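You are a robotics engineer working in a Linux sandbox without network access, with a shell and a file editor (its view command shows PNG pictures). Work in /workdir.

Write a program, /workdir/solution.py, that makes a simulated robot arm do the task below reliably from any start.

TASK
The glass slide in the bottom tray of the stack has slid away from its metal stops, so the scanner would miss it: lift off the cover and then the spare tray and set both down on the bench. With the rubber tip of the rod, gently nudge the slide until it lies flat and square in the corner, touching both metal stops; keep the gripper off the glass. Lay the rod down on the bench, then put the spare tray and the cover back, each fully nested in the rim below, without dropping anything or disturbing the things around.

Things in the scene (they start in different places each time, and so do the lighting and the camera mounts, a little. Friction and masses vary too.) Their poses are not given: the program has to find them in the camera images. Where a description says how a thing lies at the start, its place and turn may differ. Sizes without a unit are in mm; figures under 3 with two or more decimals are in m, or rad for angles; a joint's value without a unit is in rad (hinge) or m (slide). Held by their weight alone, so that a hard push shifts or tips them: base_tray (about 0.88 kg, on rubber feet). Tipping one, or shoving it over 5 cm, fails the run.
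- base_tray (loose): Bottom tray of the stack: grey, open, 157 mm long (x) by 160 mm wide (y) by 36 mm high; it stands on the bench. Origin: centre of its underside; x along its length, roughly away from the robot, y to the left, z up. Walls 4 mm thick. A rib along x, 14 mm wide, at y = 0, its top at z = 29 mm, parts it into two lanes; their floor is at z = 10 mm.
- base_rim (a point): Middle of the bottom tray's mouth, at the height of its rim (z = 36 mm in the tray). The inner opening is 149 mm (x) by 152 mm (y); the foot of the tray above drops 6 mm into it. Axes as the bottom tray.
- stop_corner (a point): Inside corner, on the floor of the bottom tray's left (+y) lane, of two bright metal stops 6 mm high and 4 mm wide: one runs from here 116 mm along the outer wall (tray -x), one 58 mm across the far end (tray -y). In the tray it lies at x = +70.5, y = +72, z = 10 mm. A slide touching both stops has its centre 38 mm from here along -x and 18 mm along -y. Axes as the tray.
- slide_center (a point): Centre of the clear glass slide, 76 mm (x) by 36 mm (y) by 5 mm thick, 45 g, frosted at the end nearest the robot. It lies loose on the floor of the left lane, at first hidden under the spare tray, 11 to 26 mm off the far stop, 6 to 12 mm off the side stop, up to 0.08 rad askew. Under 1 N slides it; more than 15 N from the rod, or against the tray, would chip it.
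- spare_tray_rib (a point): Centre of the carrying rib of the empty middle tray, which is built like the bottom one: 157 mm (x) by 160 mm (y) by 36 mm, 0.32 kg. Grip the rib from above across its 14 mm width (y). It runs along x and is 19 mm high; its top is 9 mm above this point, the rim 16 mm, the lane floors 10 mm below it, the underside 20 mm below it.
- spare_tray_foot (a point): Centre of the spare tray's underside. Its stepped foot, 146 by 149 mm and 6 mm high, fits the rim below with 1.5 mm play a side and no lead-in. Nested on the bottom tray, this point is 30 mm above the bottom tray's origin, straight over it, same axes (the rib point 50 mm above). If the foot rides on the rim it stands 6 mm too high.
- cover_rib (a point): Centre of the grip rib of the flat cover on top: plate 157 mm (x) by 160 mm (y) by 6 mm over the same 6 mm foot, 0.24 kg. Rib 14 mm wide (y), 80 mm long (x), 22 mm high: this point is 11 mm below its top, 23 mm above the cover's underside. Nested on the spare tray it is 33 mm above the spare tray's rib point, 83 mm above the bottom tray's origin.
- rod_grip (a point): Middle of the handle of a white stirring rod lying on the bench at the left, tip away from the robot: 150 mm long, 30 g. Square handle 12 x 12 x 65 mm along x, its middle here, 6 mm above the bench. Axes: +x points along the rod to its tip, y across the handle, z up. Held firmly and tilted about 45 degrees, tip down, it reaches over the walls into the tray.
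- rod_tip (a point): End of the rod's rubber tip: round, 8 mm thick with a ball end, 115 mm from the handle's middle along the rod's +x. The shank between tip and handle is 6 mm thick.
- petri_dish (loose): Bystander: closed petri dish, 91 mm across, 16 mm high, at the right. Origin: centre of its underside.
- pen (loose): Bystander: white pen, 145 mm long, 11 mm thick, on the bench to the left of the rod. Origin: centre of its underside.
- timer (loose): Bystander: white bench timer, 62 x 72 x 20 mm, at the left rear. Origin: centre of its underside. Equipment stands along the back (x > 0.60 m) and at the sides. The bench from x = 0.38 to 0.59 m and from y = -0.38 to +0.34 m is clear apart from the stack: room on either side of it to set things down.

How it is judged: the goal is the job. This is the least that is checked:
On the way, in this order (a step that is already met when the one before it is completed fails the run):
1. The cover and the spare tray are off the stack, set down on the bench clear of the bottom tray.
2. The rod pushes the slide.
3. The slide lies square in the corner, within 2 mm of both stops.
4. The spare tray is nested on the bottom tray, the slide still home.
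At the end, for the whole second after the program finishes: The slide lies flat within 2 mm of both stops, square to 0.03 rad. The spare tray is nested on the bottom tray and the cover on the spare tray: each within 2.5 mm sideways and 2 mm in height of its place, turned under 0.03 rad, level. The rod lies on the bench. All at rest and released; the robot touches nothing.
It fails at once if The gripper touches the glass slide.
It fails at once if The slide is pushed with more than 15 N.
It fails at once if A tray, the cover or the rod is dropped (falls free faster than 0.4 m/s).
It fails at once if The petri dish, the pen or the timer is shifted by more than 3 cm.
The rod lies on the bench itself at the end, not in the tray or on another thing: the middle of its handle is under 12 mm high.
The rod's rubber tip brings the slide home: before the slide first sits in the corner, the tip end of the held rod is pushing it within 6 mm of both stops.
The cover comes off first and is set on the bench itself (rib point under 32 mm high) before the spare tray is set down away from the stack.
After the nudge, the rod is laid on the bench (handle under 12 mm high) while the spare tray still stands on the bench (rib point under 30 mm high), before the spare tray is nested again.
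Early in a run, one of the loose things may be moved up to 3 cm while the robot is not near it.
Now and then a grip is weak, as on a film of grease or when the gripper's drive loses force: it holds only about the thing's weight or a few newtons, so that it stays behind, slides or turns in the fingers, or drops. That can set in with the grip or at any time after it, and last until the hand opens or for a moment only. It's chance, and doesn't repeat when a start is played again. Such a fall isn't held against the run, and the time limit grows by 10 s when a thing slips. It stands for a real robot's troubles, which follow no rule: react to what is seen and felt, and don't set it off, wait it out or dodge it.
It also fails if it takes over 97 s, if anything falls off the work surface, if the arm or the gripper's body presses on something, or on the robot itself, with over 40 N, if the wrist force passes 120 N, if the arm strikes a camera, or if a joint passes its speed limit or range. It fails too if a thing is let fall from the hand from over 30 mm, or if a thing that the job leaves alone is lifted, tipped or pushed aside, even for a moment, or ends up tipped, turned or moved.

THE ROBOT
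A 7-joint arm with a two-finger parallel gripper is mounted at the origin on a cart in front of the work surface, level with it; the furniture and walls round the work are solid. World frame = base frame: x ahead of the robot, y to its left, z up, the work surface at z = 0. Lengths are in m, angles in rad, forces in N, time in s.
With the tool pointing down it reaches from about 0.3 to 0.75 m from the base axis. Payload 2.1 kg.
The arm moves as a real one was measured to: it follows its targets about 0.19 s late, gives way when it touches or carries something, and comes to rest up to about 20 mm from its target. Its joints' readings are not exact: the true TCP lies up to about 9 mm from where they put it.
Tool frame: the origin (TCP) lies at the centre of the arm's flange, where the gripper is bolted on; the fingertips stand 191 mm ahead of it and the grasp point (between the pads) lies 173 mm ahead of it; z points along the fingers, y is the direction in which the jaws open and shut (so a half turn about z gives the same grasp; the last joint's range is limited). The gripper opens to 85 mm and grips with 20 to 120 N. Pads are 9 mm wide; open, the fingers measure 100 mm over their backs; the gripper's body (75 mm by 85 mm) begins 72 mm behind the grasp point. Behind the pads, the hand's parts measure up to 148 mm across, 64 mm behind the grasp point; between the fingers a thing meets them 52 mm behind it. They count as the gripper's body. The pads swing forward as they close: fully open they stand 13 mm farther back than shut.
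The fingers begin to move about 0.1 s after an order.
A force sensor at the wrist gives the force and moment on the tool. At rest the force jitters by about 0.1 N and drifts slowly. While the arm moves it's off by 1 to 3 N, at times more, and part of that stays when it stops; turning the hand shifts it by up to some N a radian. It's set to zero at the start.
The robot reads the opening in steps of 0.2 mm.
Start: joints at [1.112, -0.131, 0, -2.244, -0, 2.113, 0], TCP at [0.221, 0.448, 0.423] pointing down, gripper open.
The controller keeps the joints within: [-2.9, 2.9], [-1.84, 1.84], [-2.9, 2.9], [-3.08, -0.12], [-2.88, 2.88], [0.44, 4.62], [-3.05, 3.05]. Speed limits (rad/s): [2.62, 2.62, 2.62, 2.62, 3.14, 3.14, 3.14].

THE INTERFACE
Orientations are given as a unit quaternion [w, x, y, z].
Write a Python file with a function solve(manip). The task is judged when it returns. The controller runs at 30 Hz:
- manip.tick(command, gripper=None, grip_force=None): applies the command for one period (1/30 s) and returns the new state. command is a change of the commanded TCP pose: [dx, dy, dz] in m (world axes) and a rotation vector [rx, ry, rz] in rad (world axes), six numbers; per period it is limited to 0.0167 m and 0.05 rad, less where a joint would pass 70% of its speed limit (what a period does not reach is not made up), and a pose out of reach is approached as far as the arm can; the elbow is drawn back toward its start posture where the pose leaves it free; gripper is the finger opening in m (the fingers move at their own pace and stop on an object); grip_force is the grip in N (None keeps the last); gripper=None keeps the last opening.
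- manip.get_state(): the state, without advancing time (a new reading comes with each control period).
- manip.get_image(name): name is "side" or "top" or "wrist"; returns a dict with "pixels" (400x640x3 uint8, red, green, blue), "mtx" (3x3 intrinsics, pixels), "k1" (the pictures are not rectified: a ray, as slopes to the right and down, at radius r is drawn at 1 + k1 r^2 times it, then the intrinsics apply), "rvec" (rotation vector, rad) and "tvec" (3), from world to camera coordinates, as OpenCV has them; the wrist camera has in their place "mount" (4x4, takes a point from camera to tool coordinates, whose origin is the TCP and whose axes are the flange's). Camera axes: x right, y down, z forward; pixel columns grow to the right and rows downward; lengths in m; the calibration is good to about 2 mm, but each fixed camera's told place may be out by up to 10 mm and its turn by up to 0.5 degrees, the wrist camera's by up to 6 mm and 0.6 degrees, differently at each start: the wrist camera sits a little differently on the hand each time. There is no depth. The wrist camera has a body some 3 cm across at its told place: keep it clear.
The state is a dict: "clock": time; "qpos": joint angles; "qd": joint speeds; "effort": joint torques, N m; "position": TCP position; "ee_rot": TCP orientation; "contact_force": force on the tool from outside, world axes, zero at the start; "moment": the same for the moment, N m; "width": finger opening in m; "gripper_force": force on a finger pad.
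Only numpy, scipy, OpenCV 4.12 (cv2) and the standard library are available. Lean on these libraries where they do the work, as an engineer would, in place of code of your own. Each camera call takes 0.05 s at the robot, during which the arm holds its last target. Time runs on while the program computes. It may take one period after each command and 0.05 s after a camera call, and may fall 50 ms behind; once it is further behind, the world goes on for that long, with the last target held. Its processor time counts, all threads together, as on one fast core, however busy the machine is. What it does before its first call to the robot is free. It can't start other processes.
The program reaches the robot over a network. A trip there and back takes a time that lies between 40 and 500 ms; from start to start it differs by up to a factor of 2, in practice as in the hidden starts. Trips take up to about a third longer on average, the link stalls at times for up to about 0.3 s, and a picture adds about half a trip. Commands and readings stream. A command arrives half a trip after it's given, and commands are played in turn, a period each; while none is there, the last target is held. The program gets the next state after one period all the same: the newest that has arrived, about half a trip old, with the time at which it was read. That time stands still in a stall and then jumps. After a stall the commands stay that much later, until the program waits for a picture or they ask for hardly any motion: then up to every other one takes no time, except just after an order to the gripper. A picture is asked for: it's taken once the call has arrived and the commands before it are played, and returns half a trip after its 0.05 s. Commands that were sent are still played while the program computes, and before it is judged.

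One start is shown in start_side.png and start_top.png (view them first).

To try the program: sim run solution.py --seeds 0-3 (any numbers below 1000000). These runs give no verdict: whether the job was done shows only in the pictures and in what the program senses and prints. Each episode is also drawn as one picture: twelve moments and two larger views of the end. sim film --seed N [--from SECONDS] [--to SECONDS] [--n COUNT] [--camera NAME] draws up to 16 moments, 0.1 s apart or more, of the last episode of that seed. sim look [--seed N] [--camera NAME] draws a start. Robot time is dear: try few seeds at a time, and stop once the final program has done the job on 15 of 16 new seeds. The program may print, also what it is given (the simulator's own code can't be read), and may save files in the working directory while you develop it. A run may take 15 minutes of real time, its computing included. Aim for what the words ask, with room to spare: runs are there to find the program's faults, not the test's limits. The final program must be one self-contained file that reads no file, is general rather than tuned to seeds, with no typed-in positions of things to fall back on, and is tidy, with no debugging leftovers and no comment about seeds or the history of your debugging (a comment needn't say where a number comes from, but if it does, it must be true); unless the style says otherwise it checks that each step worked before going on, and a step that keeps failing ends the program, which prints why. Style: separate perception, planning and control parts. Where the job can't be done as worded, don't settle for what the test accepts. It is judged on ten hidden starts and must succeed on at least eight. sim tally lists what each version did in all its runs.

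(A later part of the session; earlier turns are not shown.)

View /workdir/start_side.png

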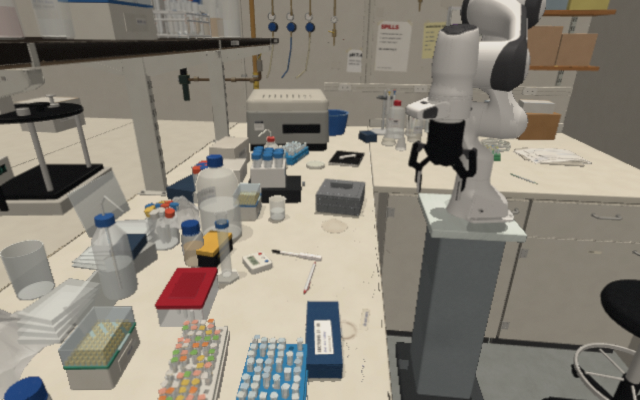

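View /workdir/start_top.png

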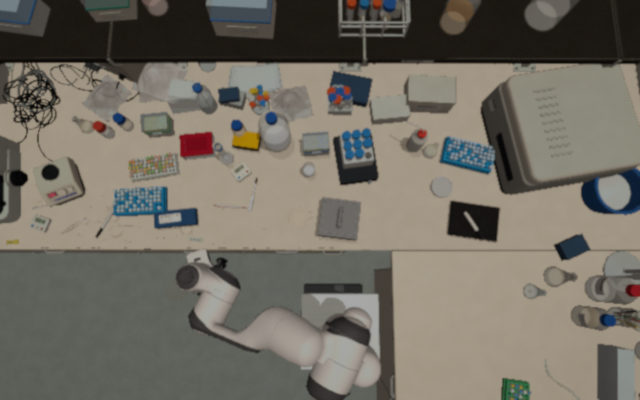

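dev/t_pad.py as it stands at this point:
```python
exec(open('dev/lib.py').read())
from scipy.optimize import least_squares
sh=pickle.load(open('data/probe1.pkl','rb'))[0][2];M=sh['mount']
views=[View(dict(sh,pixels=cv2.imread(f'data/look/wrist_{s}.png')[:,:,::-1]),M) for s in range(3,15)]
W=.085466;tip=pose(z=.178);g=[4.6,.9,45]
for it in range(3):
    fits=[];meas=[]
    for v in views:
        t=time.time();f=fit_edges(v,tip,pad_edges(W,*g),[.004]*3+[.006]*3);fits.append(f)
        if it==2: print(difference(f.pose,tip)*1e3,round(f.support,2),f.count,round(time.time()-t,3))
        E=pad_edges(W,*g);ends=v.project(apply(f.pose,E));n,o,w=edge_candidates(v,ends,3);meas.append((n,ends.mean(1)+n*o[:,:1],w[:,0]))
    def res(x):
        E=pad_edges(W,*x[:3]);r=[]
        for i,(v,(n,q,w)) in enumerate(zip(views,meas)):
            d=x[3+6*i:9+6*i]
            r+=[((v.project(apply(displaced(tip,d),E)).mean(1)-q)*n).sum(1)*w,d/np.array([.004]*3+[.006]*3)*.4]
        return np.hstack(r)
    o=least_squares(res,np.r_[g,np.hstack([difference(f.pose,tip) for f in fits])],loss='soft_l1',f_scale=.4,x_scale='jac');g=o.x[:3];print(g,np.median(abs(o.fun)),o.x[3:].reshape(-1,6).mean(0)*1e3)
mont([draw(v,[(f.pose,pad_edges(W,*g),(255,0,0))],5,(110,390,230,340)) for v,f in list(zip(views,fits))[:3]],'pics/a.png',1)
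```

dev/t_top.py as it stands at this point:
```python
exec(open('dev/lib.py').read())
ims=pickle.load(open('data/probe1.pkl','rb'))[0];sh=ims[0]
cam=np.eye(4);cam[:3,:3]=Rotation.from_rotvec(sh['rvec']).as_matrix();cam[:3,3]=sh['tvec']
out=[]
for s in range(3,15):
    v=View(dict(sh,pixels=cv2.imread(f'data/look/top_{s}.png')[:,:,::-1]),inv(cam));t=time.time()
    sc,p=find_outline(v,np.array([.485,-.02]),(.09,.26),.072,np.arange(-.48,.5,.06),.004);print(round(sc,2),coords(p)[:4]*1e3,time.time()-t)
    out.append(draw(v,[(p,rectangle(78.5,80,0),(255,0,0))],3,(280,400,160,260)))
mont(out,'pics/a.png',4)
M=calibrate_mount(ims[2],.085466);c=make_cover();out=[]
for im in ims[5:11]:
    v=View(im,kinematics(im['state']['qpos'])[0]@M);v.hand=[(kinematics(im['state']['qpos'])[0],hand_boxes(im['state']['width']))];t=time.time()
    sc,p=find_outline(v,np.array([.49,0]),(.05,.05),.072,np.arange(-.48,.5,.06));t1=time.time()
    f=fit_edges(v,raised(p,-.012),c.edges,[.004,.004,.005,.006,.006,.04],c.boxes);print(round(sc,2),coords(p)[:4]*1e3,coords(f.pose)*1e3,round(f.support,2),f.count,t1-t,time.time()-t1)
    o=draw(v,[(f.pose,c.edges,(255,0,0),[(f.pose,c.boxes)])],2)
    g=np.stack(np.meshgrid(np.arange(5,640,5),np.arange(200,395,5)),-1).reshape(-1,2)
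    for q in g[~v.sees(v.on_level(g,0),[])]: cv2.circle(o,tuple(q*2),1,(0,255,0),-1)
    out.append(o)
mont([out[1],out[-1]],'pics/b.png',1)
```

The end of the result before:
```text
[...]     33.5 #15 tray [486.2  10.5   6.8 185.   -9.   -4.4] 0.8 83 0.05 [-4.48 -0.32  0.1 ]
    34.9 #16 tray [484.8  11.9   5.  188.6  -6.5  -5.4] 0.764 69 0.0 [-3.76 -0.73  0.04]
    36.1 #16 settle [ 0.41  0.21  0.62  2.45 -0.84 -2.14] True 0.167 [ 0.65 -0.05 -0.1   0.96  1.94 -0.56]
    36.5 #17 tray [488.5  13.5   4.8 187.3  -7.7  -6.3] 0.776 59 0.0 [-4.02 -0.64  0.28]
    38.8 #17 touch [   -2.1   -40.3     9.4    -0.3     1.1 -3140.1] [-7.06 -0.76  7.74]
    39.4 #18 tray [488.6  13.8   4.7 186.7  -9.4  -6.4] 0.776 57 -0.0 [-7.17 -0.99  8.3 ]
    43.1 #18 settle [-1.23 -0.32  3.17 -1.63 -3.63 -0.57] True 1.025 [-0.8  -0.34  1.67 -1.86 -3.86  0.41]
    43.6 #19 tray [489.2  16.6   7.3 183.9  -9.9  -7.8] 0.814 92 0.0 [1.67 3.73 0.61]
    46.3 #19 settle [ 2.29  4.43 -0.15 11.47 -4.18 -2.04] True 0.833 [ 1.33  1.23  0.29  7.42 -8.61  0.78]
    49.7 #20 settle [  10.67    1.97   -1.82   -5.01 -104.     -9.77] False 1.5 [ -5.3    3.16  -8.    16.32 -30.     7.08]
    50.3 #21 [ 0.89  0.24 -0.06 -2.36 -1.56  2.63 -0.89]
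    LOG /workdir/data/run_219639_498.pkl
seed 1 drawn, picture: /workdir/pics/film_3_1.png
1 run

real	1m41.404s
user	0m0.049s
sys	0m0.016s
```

```bash
cd /workdir; python3 - <<'E'
exec(open('dev/lib.py').read())
D=pickle.load(open(sorted(glob.glob('data/run_*'))[-1],'rb'));S=D['shots']
mont([S[i]['pixels'] for i in [4,7,9,10,12,13,15,19,20,21]],'pics/a.png',2,1.5)
mont([(255*(S[15]['pixels'][60:340,160:480]/255)**.7).astype(np.uint8)],'pics/b.png',1,4)
for t in D['ticks'][-190::5]: print('%.2f'%t['s']['clock'],t['s']['qpos'],t['s']['qd'],np.linalg.norm(t['c'][3:]).round(3),difference(t['cmd'],t['ref'])*1e3)
E
```

View /workdir/pics/a.png

View /workdir/pics/b.png

```text
43.26 [ 0.34  0.07  0.09 -2.35 -0.53  2.25 -0.95] [ 0.04 -0.01 -0.04 -0.01 -0.   -0.   -0.  ] 0.0 [-1.29 -0.48  1.28 14.    4.02 14.51]
43.71 [ 0.36  0.07  0.08 -2.35 -0.52  2.25 -0.95] [ 0.02 -0.   -0.02 -0.    0.    0.   -0.  ] 0.011 [-3.89 -0.24  3.28  7.1  -4.83 27.31]
43.88 [ 0.36  0.07  0.08 -2.35 -0.52  2.25 -0.95] [ 0.02 -0.   -0.01 -0.   -0.    0.02 -0.03] 0.042 [-21.46   8.9   14.38  35.38  -1.11  99.04]
44.05 [ 0.37  0.07  0.07 -2.36 -0.52  2.27 -0.98] [ 0.15 -0.15  0.   -0.17  0.14  0.25 -0.49] 0.045 [-19.82  12.04  14.09  45.42  13.5  160.15]
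44.22 [ 0.41  0.03  0.08 -2.4  -0.48  2.33 -1.11] [ 0.23 -0.26  0.06 -0.24  0.32  0.4  -1.04] 0.042 [-13.4   12.31  11.64  39.21  20.24 162.05]
44.38 [ 0.45 -0.01  0.09 -2.43 -0.42  2.39 -1.31] [ 0.21 -0.14  0.06 -0.1   0.44  0.31 -1.22] 0.041 [ -7.47  15.    10.53  31.69  23.11 162.86]
44.54 [ 0.48 -0.02  0.1  -2.43 -0.34  2.43 -1.51] [ 0.21 -0.02  0.05  0.    0.53  0.21 -1.32] 0.042 [  4.8   23.22   4.47  22.25  33.07 162.45]
44.72 [ 0.52 -0.02  0.11 -2.42 -0.25  2.45 -1.74] [ 0.19  0.07  0.08  0.2   0.55 -0.   -1.36] 0.042 [  7.19  26.75   4.54   0.91  47.09 159.77]
44.88 [ 0.54  0.01  0.12 -2.37 -0.16  2.44 -1.97] [ 0.15  0.26  0.12  0.41  0.46 -0.21 -1.28] 0.034 [  8.28  27.43   4.15  -9.19  50.87 151.9 ]
45.05 [ 0.57  0.07  0.15 -2.28 -0.09  2.38 -2.17] [ 0.13  0.35  0.15  0.58  0.34 -0.44 -1.14] 0.002 [  3.31   6.8    4.69 -12.06  31.18  72.44]
45.22 [ 0.59  0.12  0.16 -2.2  -0.05  2.31 -2.32] [ 0.1   0.21  0.04  0.33  0.15 -0.26 -0.54] 0.003 [ 1.62  1.39  4.69 -5.4  17.26 16.1 ]
45.38 [ 0.6   0.13  0.17 -2.18 -0.04  2.3  -2.36] [ 0.    0.    0.   -0.    0.03  0.   -0.03] 0.0 [-1.06 -0.27  5.4  -2.78 -6.01  2.65]
45.55 [ 0.6   0.13  0.16 -2.18 -0.04  2.3  -2.36] [ 0.03  0.   -0.03  0.    0.    0.    0.  ] 0.003 [  0.99   3.8    5.23  12.83 -10.09 -20.98]
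45.70 [ 0.6   0.13  0.16 -2.18 -0.04  2.3  -2.36] [ 0.05  0.   -0.05  0.    0.04  0.01  0.  ] 0.006 [ 1.83  3.42  5.6  18.21 -9.34 -4.91]
45.88 [ 0.61  0.13  0.15 -2.18 -0.03  2.3  -2.36] [ 0.05  0.   -0.05  0.01  0.02  0.02 -0.  ] 0.0 [ 4.93  4.92  2.66 22.71 -5.05 13.6 ]
46.05 [ 0.62  0.13  0.14 -2.18 -0.03  2.3  -2.36] [ 0.04  0.01 -0.04  0.01  0.02  0.01 -0.02] 0.0 [ 5.32  5.17  2.39 24.06 -5.93 14.05]
46.22 [ 0.63  0.13  0.14 -2.18 -0.02  2.31 -2.36] [ 0.04  0.01 -0.05  0.01  0.01  0.02 -0.01] 0.001 [  1.41   0.61  -0.17   6.99 -25.65  23.6 ]
46.38 [ 0.64  0.14  0.13 -2.18 -0.02  2.31 -2.37] [ 0.06  0.01 -0.07  0.    0.    0.02 -0.01] 0.003 [  1.37   0.74  -0.37  13.44 -19.63  20.58]
46.55 [ 0.64  0.14  0.12 -2.18 -0.02  2.31 -2.37] [ 0.04  0.   -0.04  0.   -0.    0.01 -0.  ] 0.001 [ 0.74  0.54  3.07  5.24  9.69 15.11]
46.92 [ 0.65  0.14  0.11 -2.18 -0.02  2.31 -2.37] [ 0.01  0.   -0.01  0.    0.    0.   -0.  ] 0.028 [-16.85  -4.85   1.03  -0.72 -68.13 -11.44]
47.07 [ 0.66  0.14  0.1  -2.18 -0.02  2.32 -2.37] [ 0.09 -0.03 -0.06 -0.12 -0.17  0.25  0.14] 0.041 [ -28.5    -8.88   -7.59   -2.54 -128.67  -12.75]
47.25 [ 0.69  0.12  0.09 -2.25 -0.19  2.44 -2.23] [ 0.21 -0.14 -0.09 -0.65 -1.65  1.04  1.45] 0.041 [ -20.13   -7.46  -10.14    5.5  -127.77  -14.36]
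47.41 [ 0.72  0.11  0.07 -2.35 -0.5   2.6  -1.94] [ 0.19  0.01 -0.17 -0.47 -2.16  0.76  1.98] 0.025 [ -8.55  -2.18 -10.81  14.74 -76.98 -15.46]
47.57 [ 0.75  0.11  0.04 -2.4  -0.85  2.68 -1.62] [ 0.21  0.09 -0.25 -0.15 -2.2   0.28  2.05] 0.022 [  1.9    0.83   2.51  23.31 -19.1  -11.54]
47.75 [ 0.79  0.15 -0.01 -2.4  -1.22  2.7  -1.27] [ 0.25  0.24 -0.22  0.03 -1.68  0.    1.68] 0.007 [  5.12   4.73   5.33  22.25 -34.41  -2.18]
47.91 [ 0.83  0.18 -0.04 -2.39 -1.44  2.69 -1.04] [ 0.17  0.2  -0.11  0.11 -0.93 -0.1   0.98] 0.008 [ 0.96  1.38  3.8  11.03 -4.71  9.99]
48.08 [ 0.85  0.21 -0.04 -2.38 -1.49  2.69 -0.99] [ 0.04  0.06 -0.01  0.03 -0.01  0.    0.  ] 0.01 [  2.64   3.17   7.45  -1.91 -16.75   6.53]
48.23 [ 0.85  0.21 -0.04 -2.38 -1.49  2.69 -0.99] [ 0.01  0.   -0.01  0.01 -0.   -0.    0.  ] 0.007 [  0.24   3.22  -2.64   3.5  -50.07 -14.4 ]
48.41 [ 0.85  0.21 -0.05 -2.37 -1.49  2.66 -0.98] [ 0.07  0.   -0.02  0.02 -0.06 -0.17  0.11] 0.0 [ -2.15   2.91  -6.82   1.86 -53.36 -16.91]
48.58 [ 0.87  0.21 -0.05 -2.37 -1.52  2.64 -0.95] [ 0.06  0.06 -0.   -0.   -0.1  -0.07  0.17] 0.001 [ -3.77   3.6   -9.21   4.02 -54.19 -15.97]
48.74 [ 0.87  0.22 -0.05 -2.37 -1.53  2.64 -0.93] [ 0.03  0.06 -0.01 -0.   -0.06 -0.01  0.1 ] 0.002 [ -3.73   5.33  -9.18   7.54 -55.8  -13.21]
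48.92 [ 0.88  0.23 -0.05 -2.37 -1.53  2.63 -0.91] [ 0.02  0.01 -0.01 -0.   -0.02 -0.    0.03] 0.001 [ -0.54   9.77  -9.09  13.2  -59.86  -8.99]
49.08 [ 0.88  0.23 -0.05 -2.36 -1.54  2.63 -0.91] [ 0.01  0.03 -0.01  0.07 -0.02  0.    0.01] 0.001 [ -0.52  10.12  -9.09  15.82 -59.88  -6.71]
49.25 [ 0.88  0.24 -0.05 -2.35 -1.54  2.63 -0.91] [ 0.01  0.03 -0.01  0.04 -0.02  0.    0.02] 0.0 [ -5.35   4.69  -9.2   13.67 -54.79  -7.43]
49.42 [ 0.88  0.24 -0.06 -2.35 -1.55  2.63 -0.91] [ 0.01  0.01 -0.01  0.   -0.02 -0.    0.02] 0.0 [ -6.06   3.85  -9.19  14.5  -54.83  -6.34]
49.58 [ 0.89  0.24 -0.06 -2.35 -1.55  2.63 -0.9 ] [ 0.01  0.   -0.01 -0.   -0.02 -0.    0.02] 0.0 [ -6.76   2.94  -9.2   15.22 -54.87  -5.43]
49.74 [ 0.89  0.24 -0.06 -2.35 -1.55  2.63 -0.9 ] [ 0.01  0.   -0.01 -0.01 -0.02  0.    0.02] 0.0 [ -7.4    2.07  -9.21  15.82 -54.9   -4.74]
49.91 [ 0.89  0.24 -0.06 -2.36 -1.56  2.63 -0.89] [ 0.    0.   -0.01 -0.01 -0.02  0.    0.02] 0.0 [ -7.95   1.32  -9.22  16.44 -54.93  -4.16]
```

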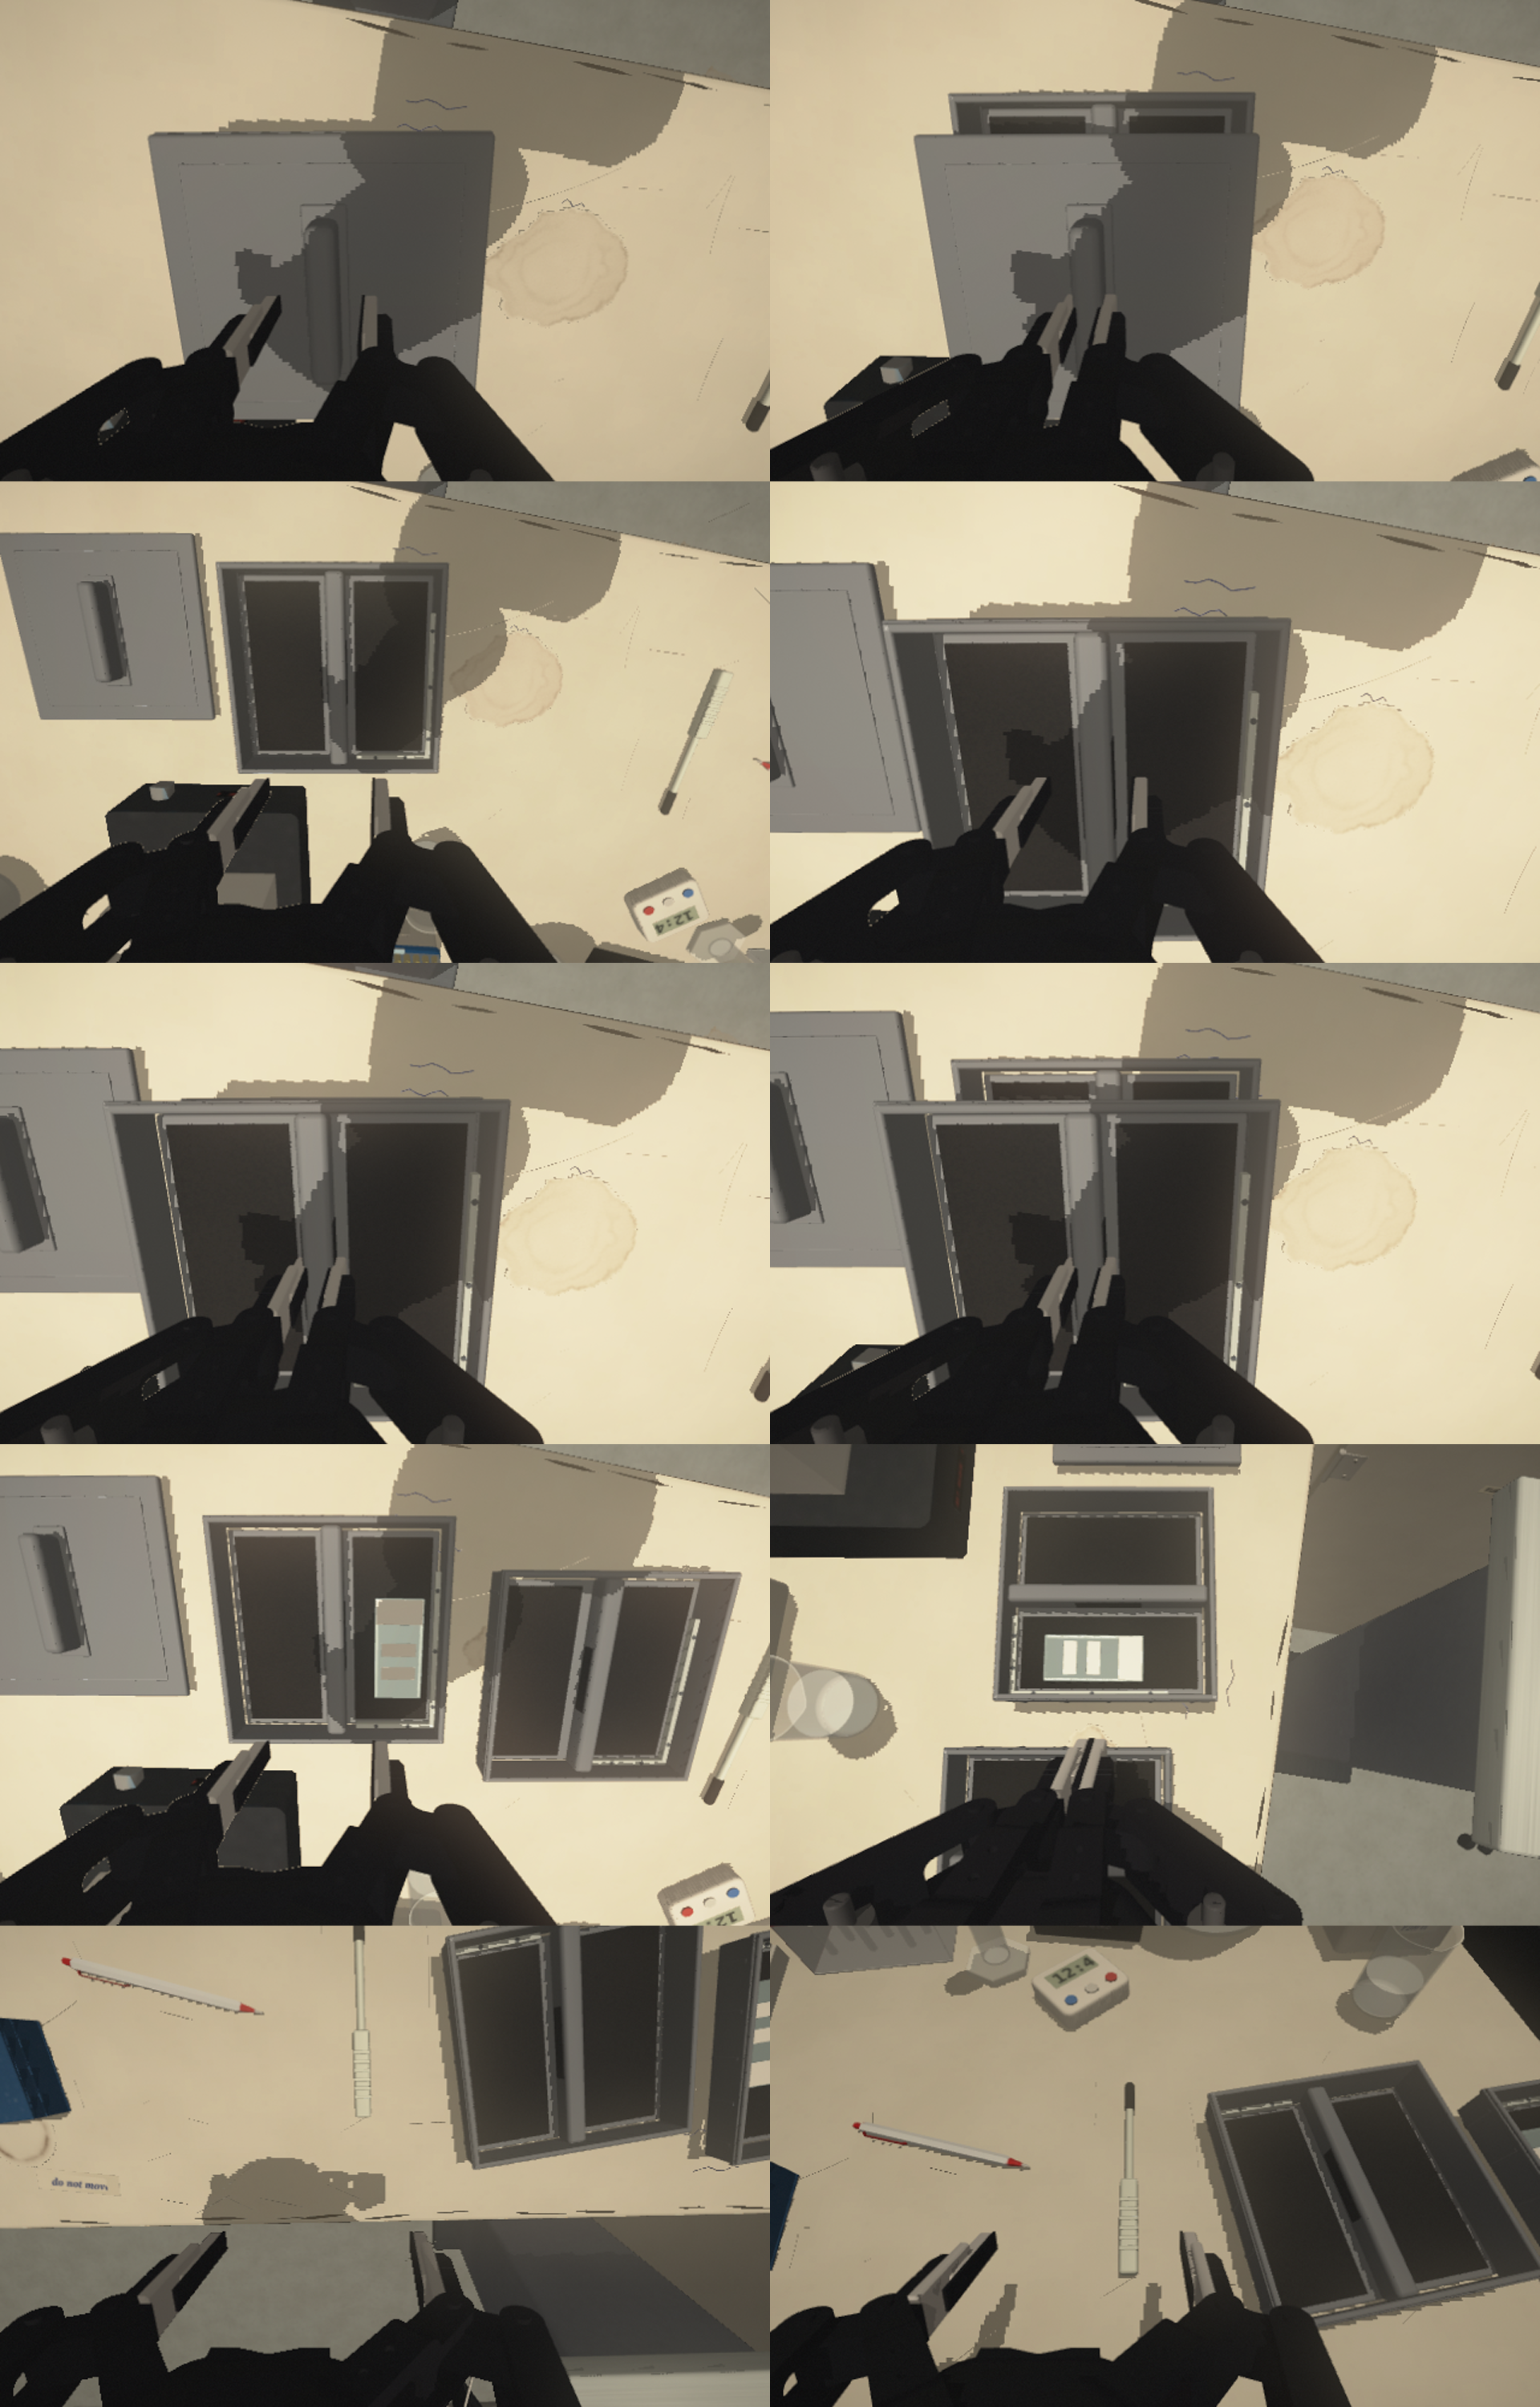

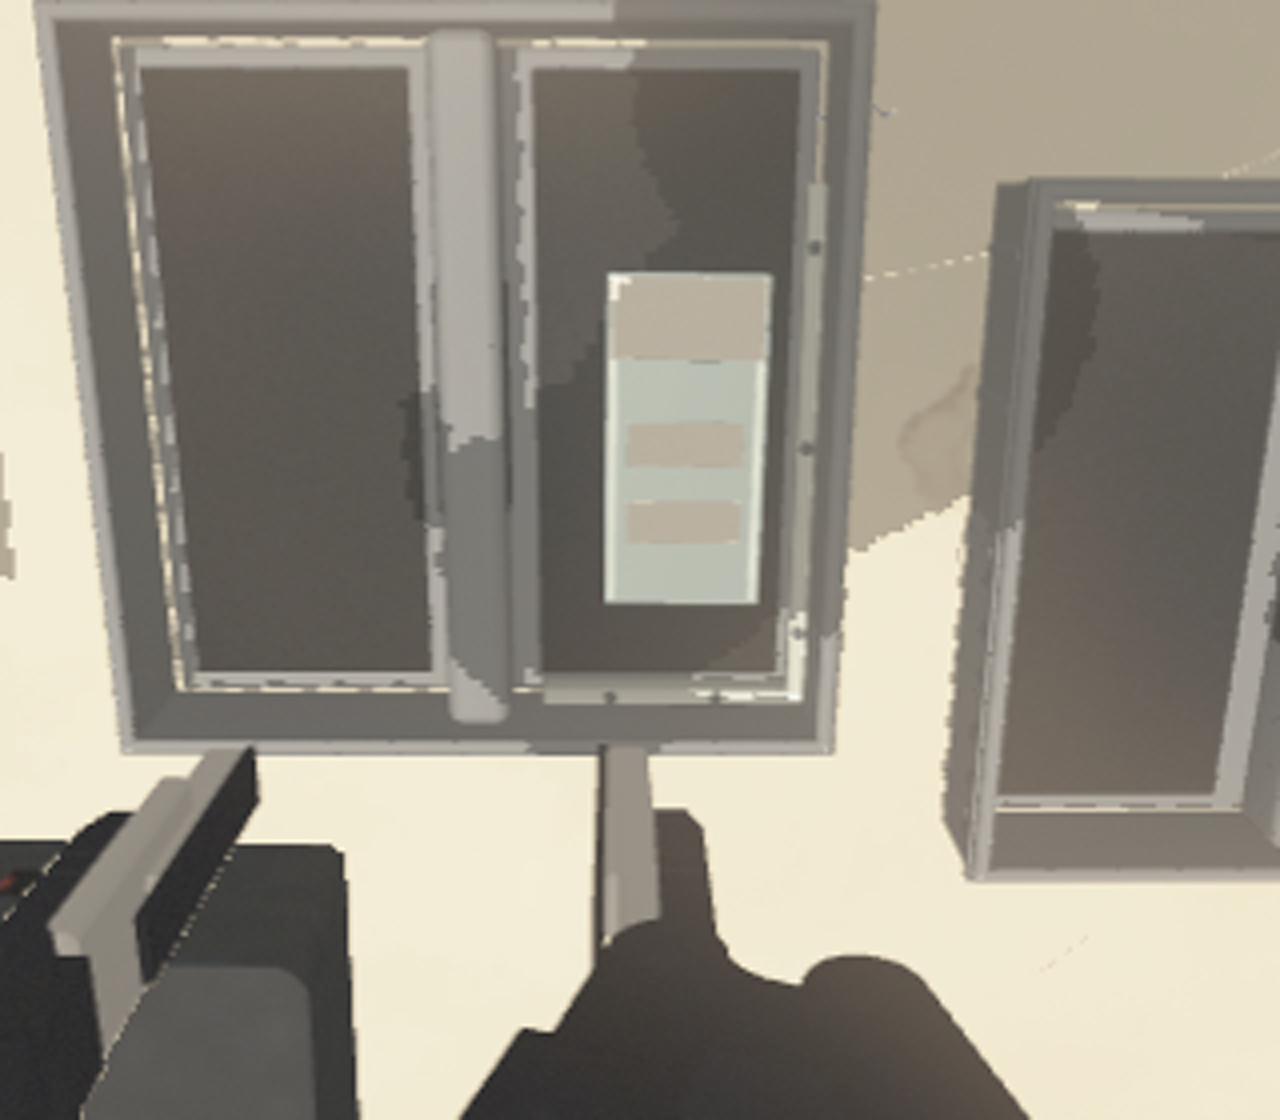

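```bash
cd /workdir; cat > dev/plot.py <<'E'
def plot(rows,t,fn,W=1800,H=170):
    out=[];cols=[(255,0,0),(0,160,0),(0,0,255),(200,150,0),(160,0,160),(0,160,160),(0,0,0)]
    for name,y,lim in rows:
        im=np.full((H,W,3),255,np.uint8);y=np.atleast_2d(np.array(y).T)
        X=((t-t[0])/(t[-1]-t[0])*W)
        for s in range(int(np.ceil(t[0])),int(t[-1])+1):
            x=int((s-t[0])/(t[-1]-t[0])*W);cv2.line(im,(x,0),(x,H),(225,225,225));cv2.putText(im,str(s),(x+2,H-3),0,.35,(90,90,90))
        for u in (.25,.5,.75): cv2.line(im,(0,int(H*u)),(W,int(H*u)),(200,200,200))
        for k,v in enumerate(y): cv2.polylines(im,[np.c_[X,np.clip(H/2-v/lim*H/2,0,H)].astype(np.int32)],False,cols[k],1,cv2.LINE_AA)
        cv2.putText(im,f'{name} +-{lim}',(5,14),0,.5,(0,0,0));im[-1]=0;out.append(im)
    cv2.imwrite(fn,np.vstack(out)[:,:,::-1])
def track(D,t0,t1,lag=6):
    T=D['ticks'];I=[i for i in range(lag,len(T)) if t0<=T[i]['s']['clock']<=t1];P=pose(z=.19)
    t=np.array([T[i]['s']['clock'] for i in I])
    e=np.array([difference(T[i-lag]['ref']@P,kinematics(T[i]['s']['qpos'])[0]@P) for i in I])*1e3
    v=np.array([difference(T[i-lag]['ref']@P,T[i-lag-1]['ref']@P) for i in I])*30
    plot([('vel',v[:,:3],.2),('err mm',e[:,:3],4),('err mrad',e[:,3:],16),('trim',[T[i]['trim'][:3]*1e3 for i in I],4),('sign1357',[T[i]['sign'][::2] for i in I],1.2),('sign246',[T[i]['sign'][1::2] for i in I],1.2),('force',[T[i]['s']['contact_force'] for i in I],10),('width,gripf',[(T[i]['s']['width']*1e3,T[i]['s']['gripper_force']) for i in I],130)],t,'pics/a.png')
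E
python3 - <<'E'
exec(open('dev/lib.py').read());exec(open('dev/plot.py').read())
D=pickle.load(open(sorted(glob.glob('data/run_*'))[-1],'rb'));track(D,0,31,5)
E
```

View /workdir/pics/a.png

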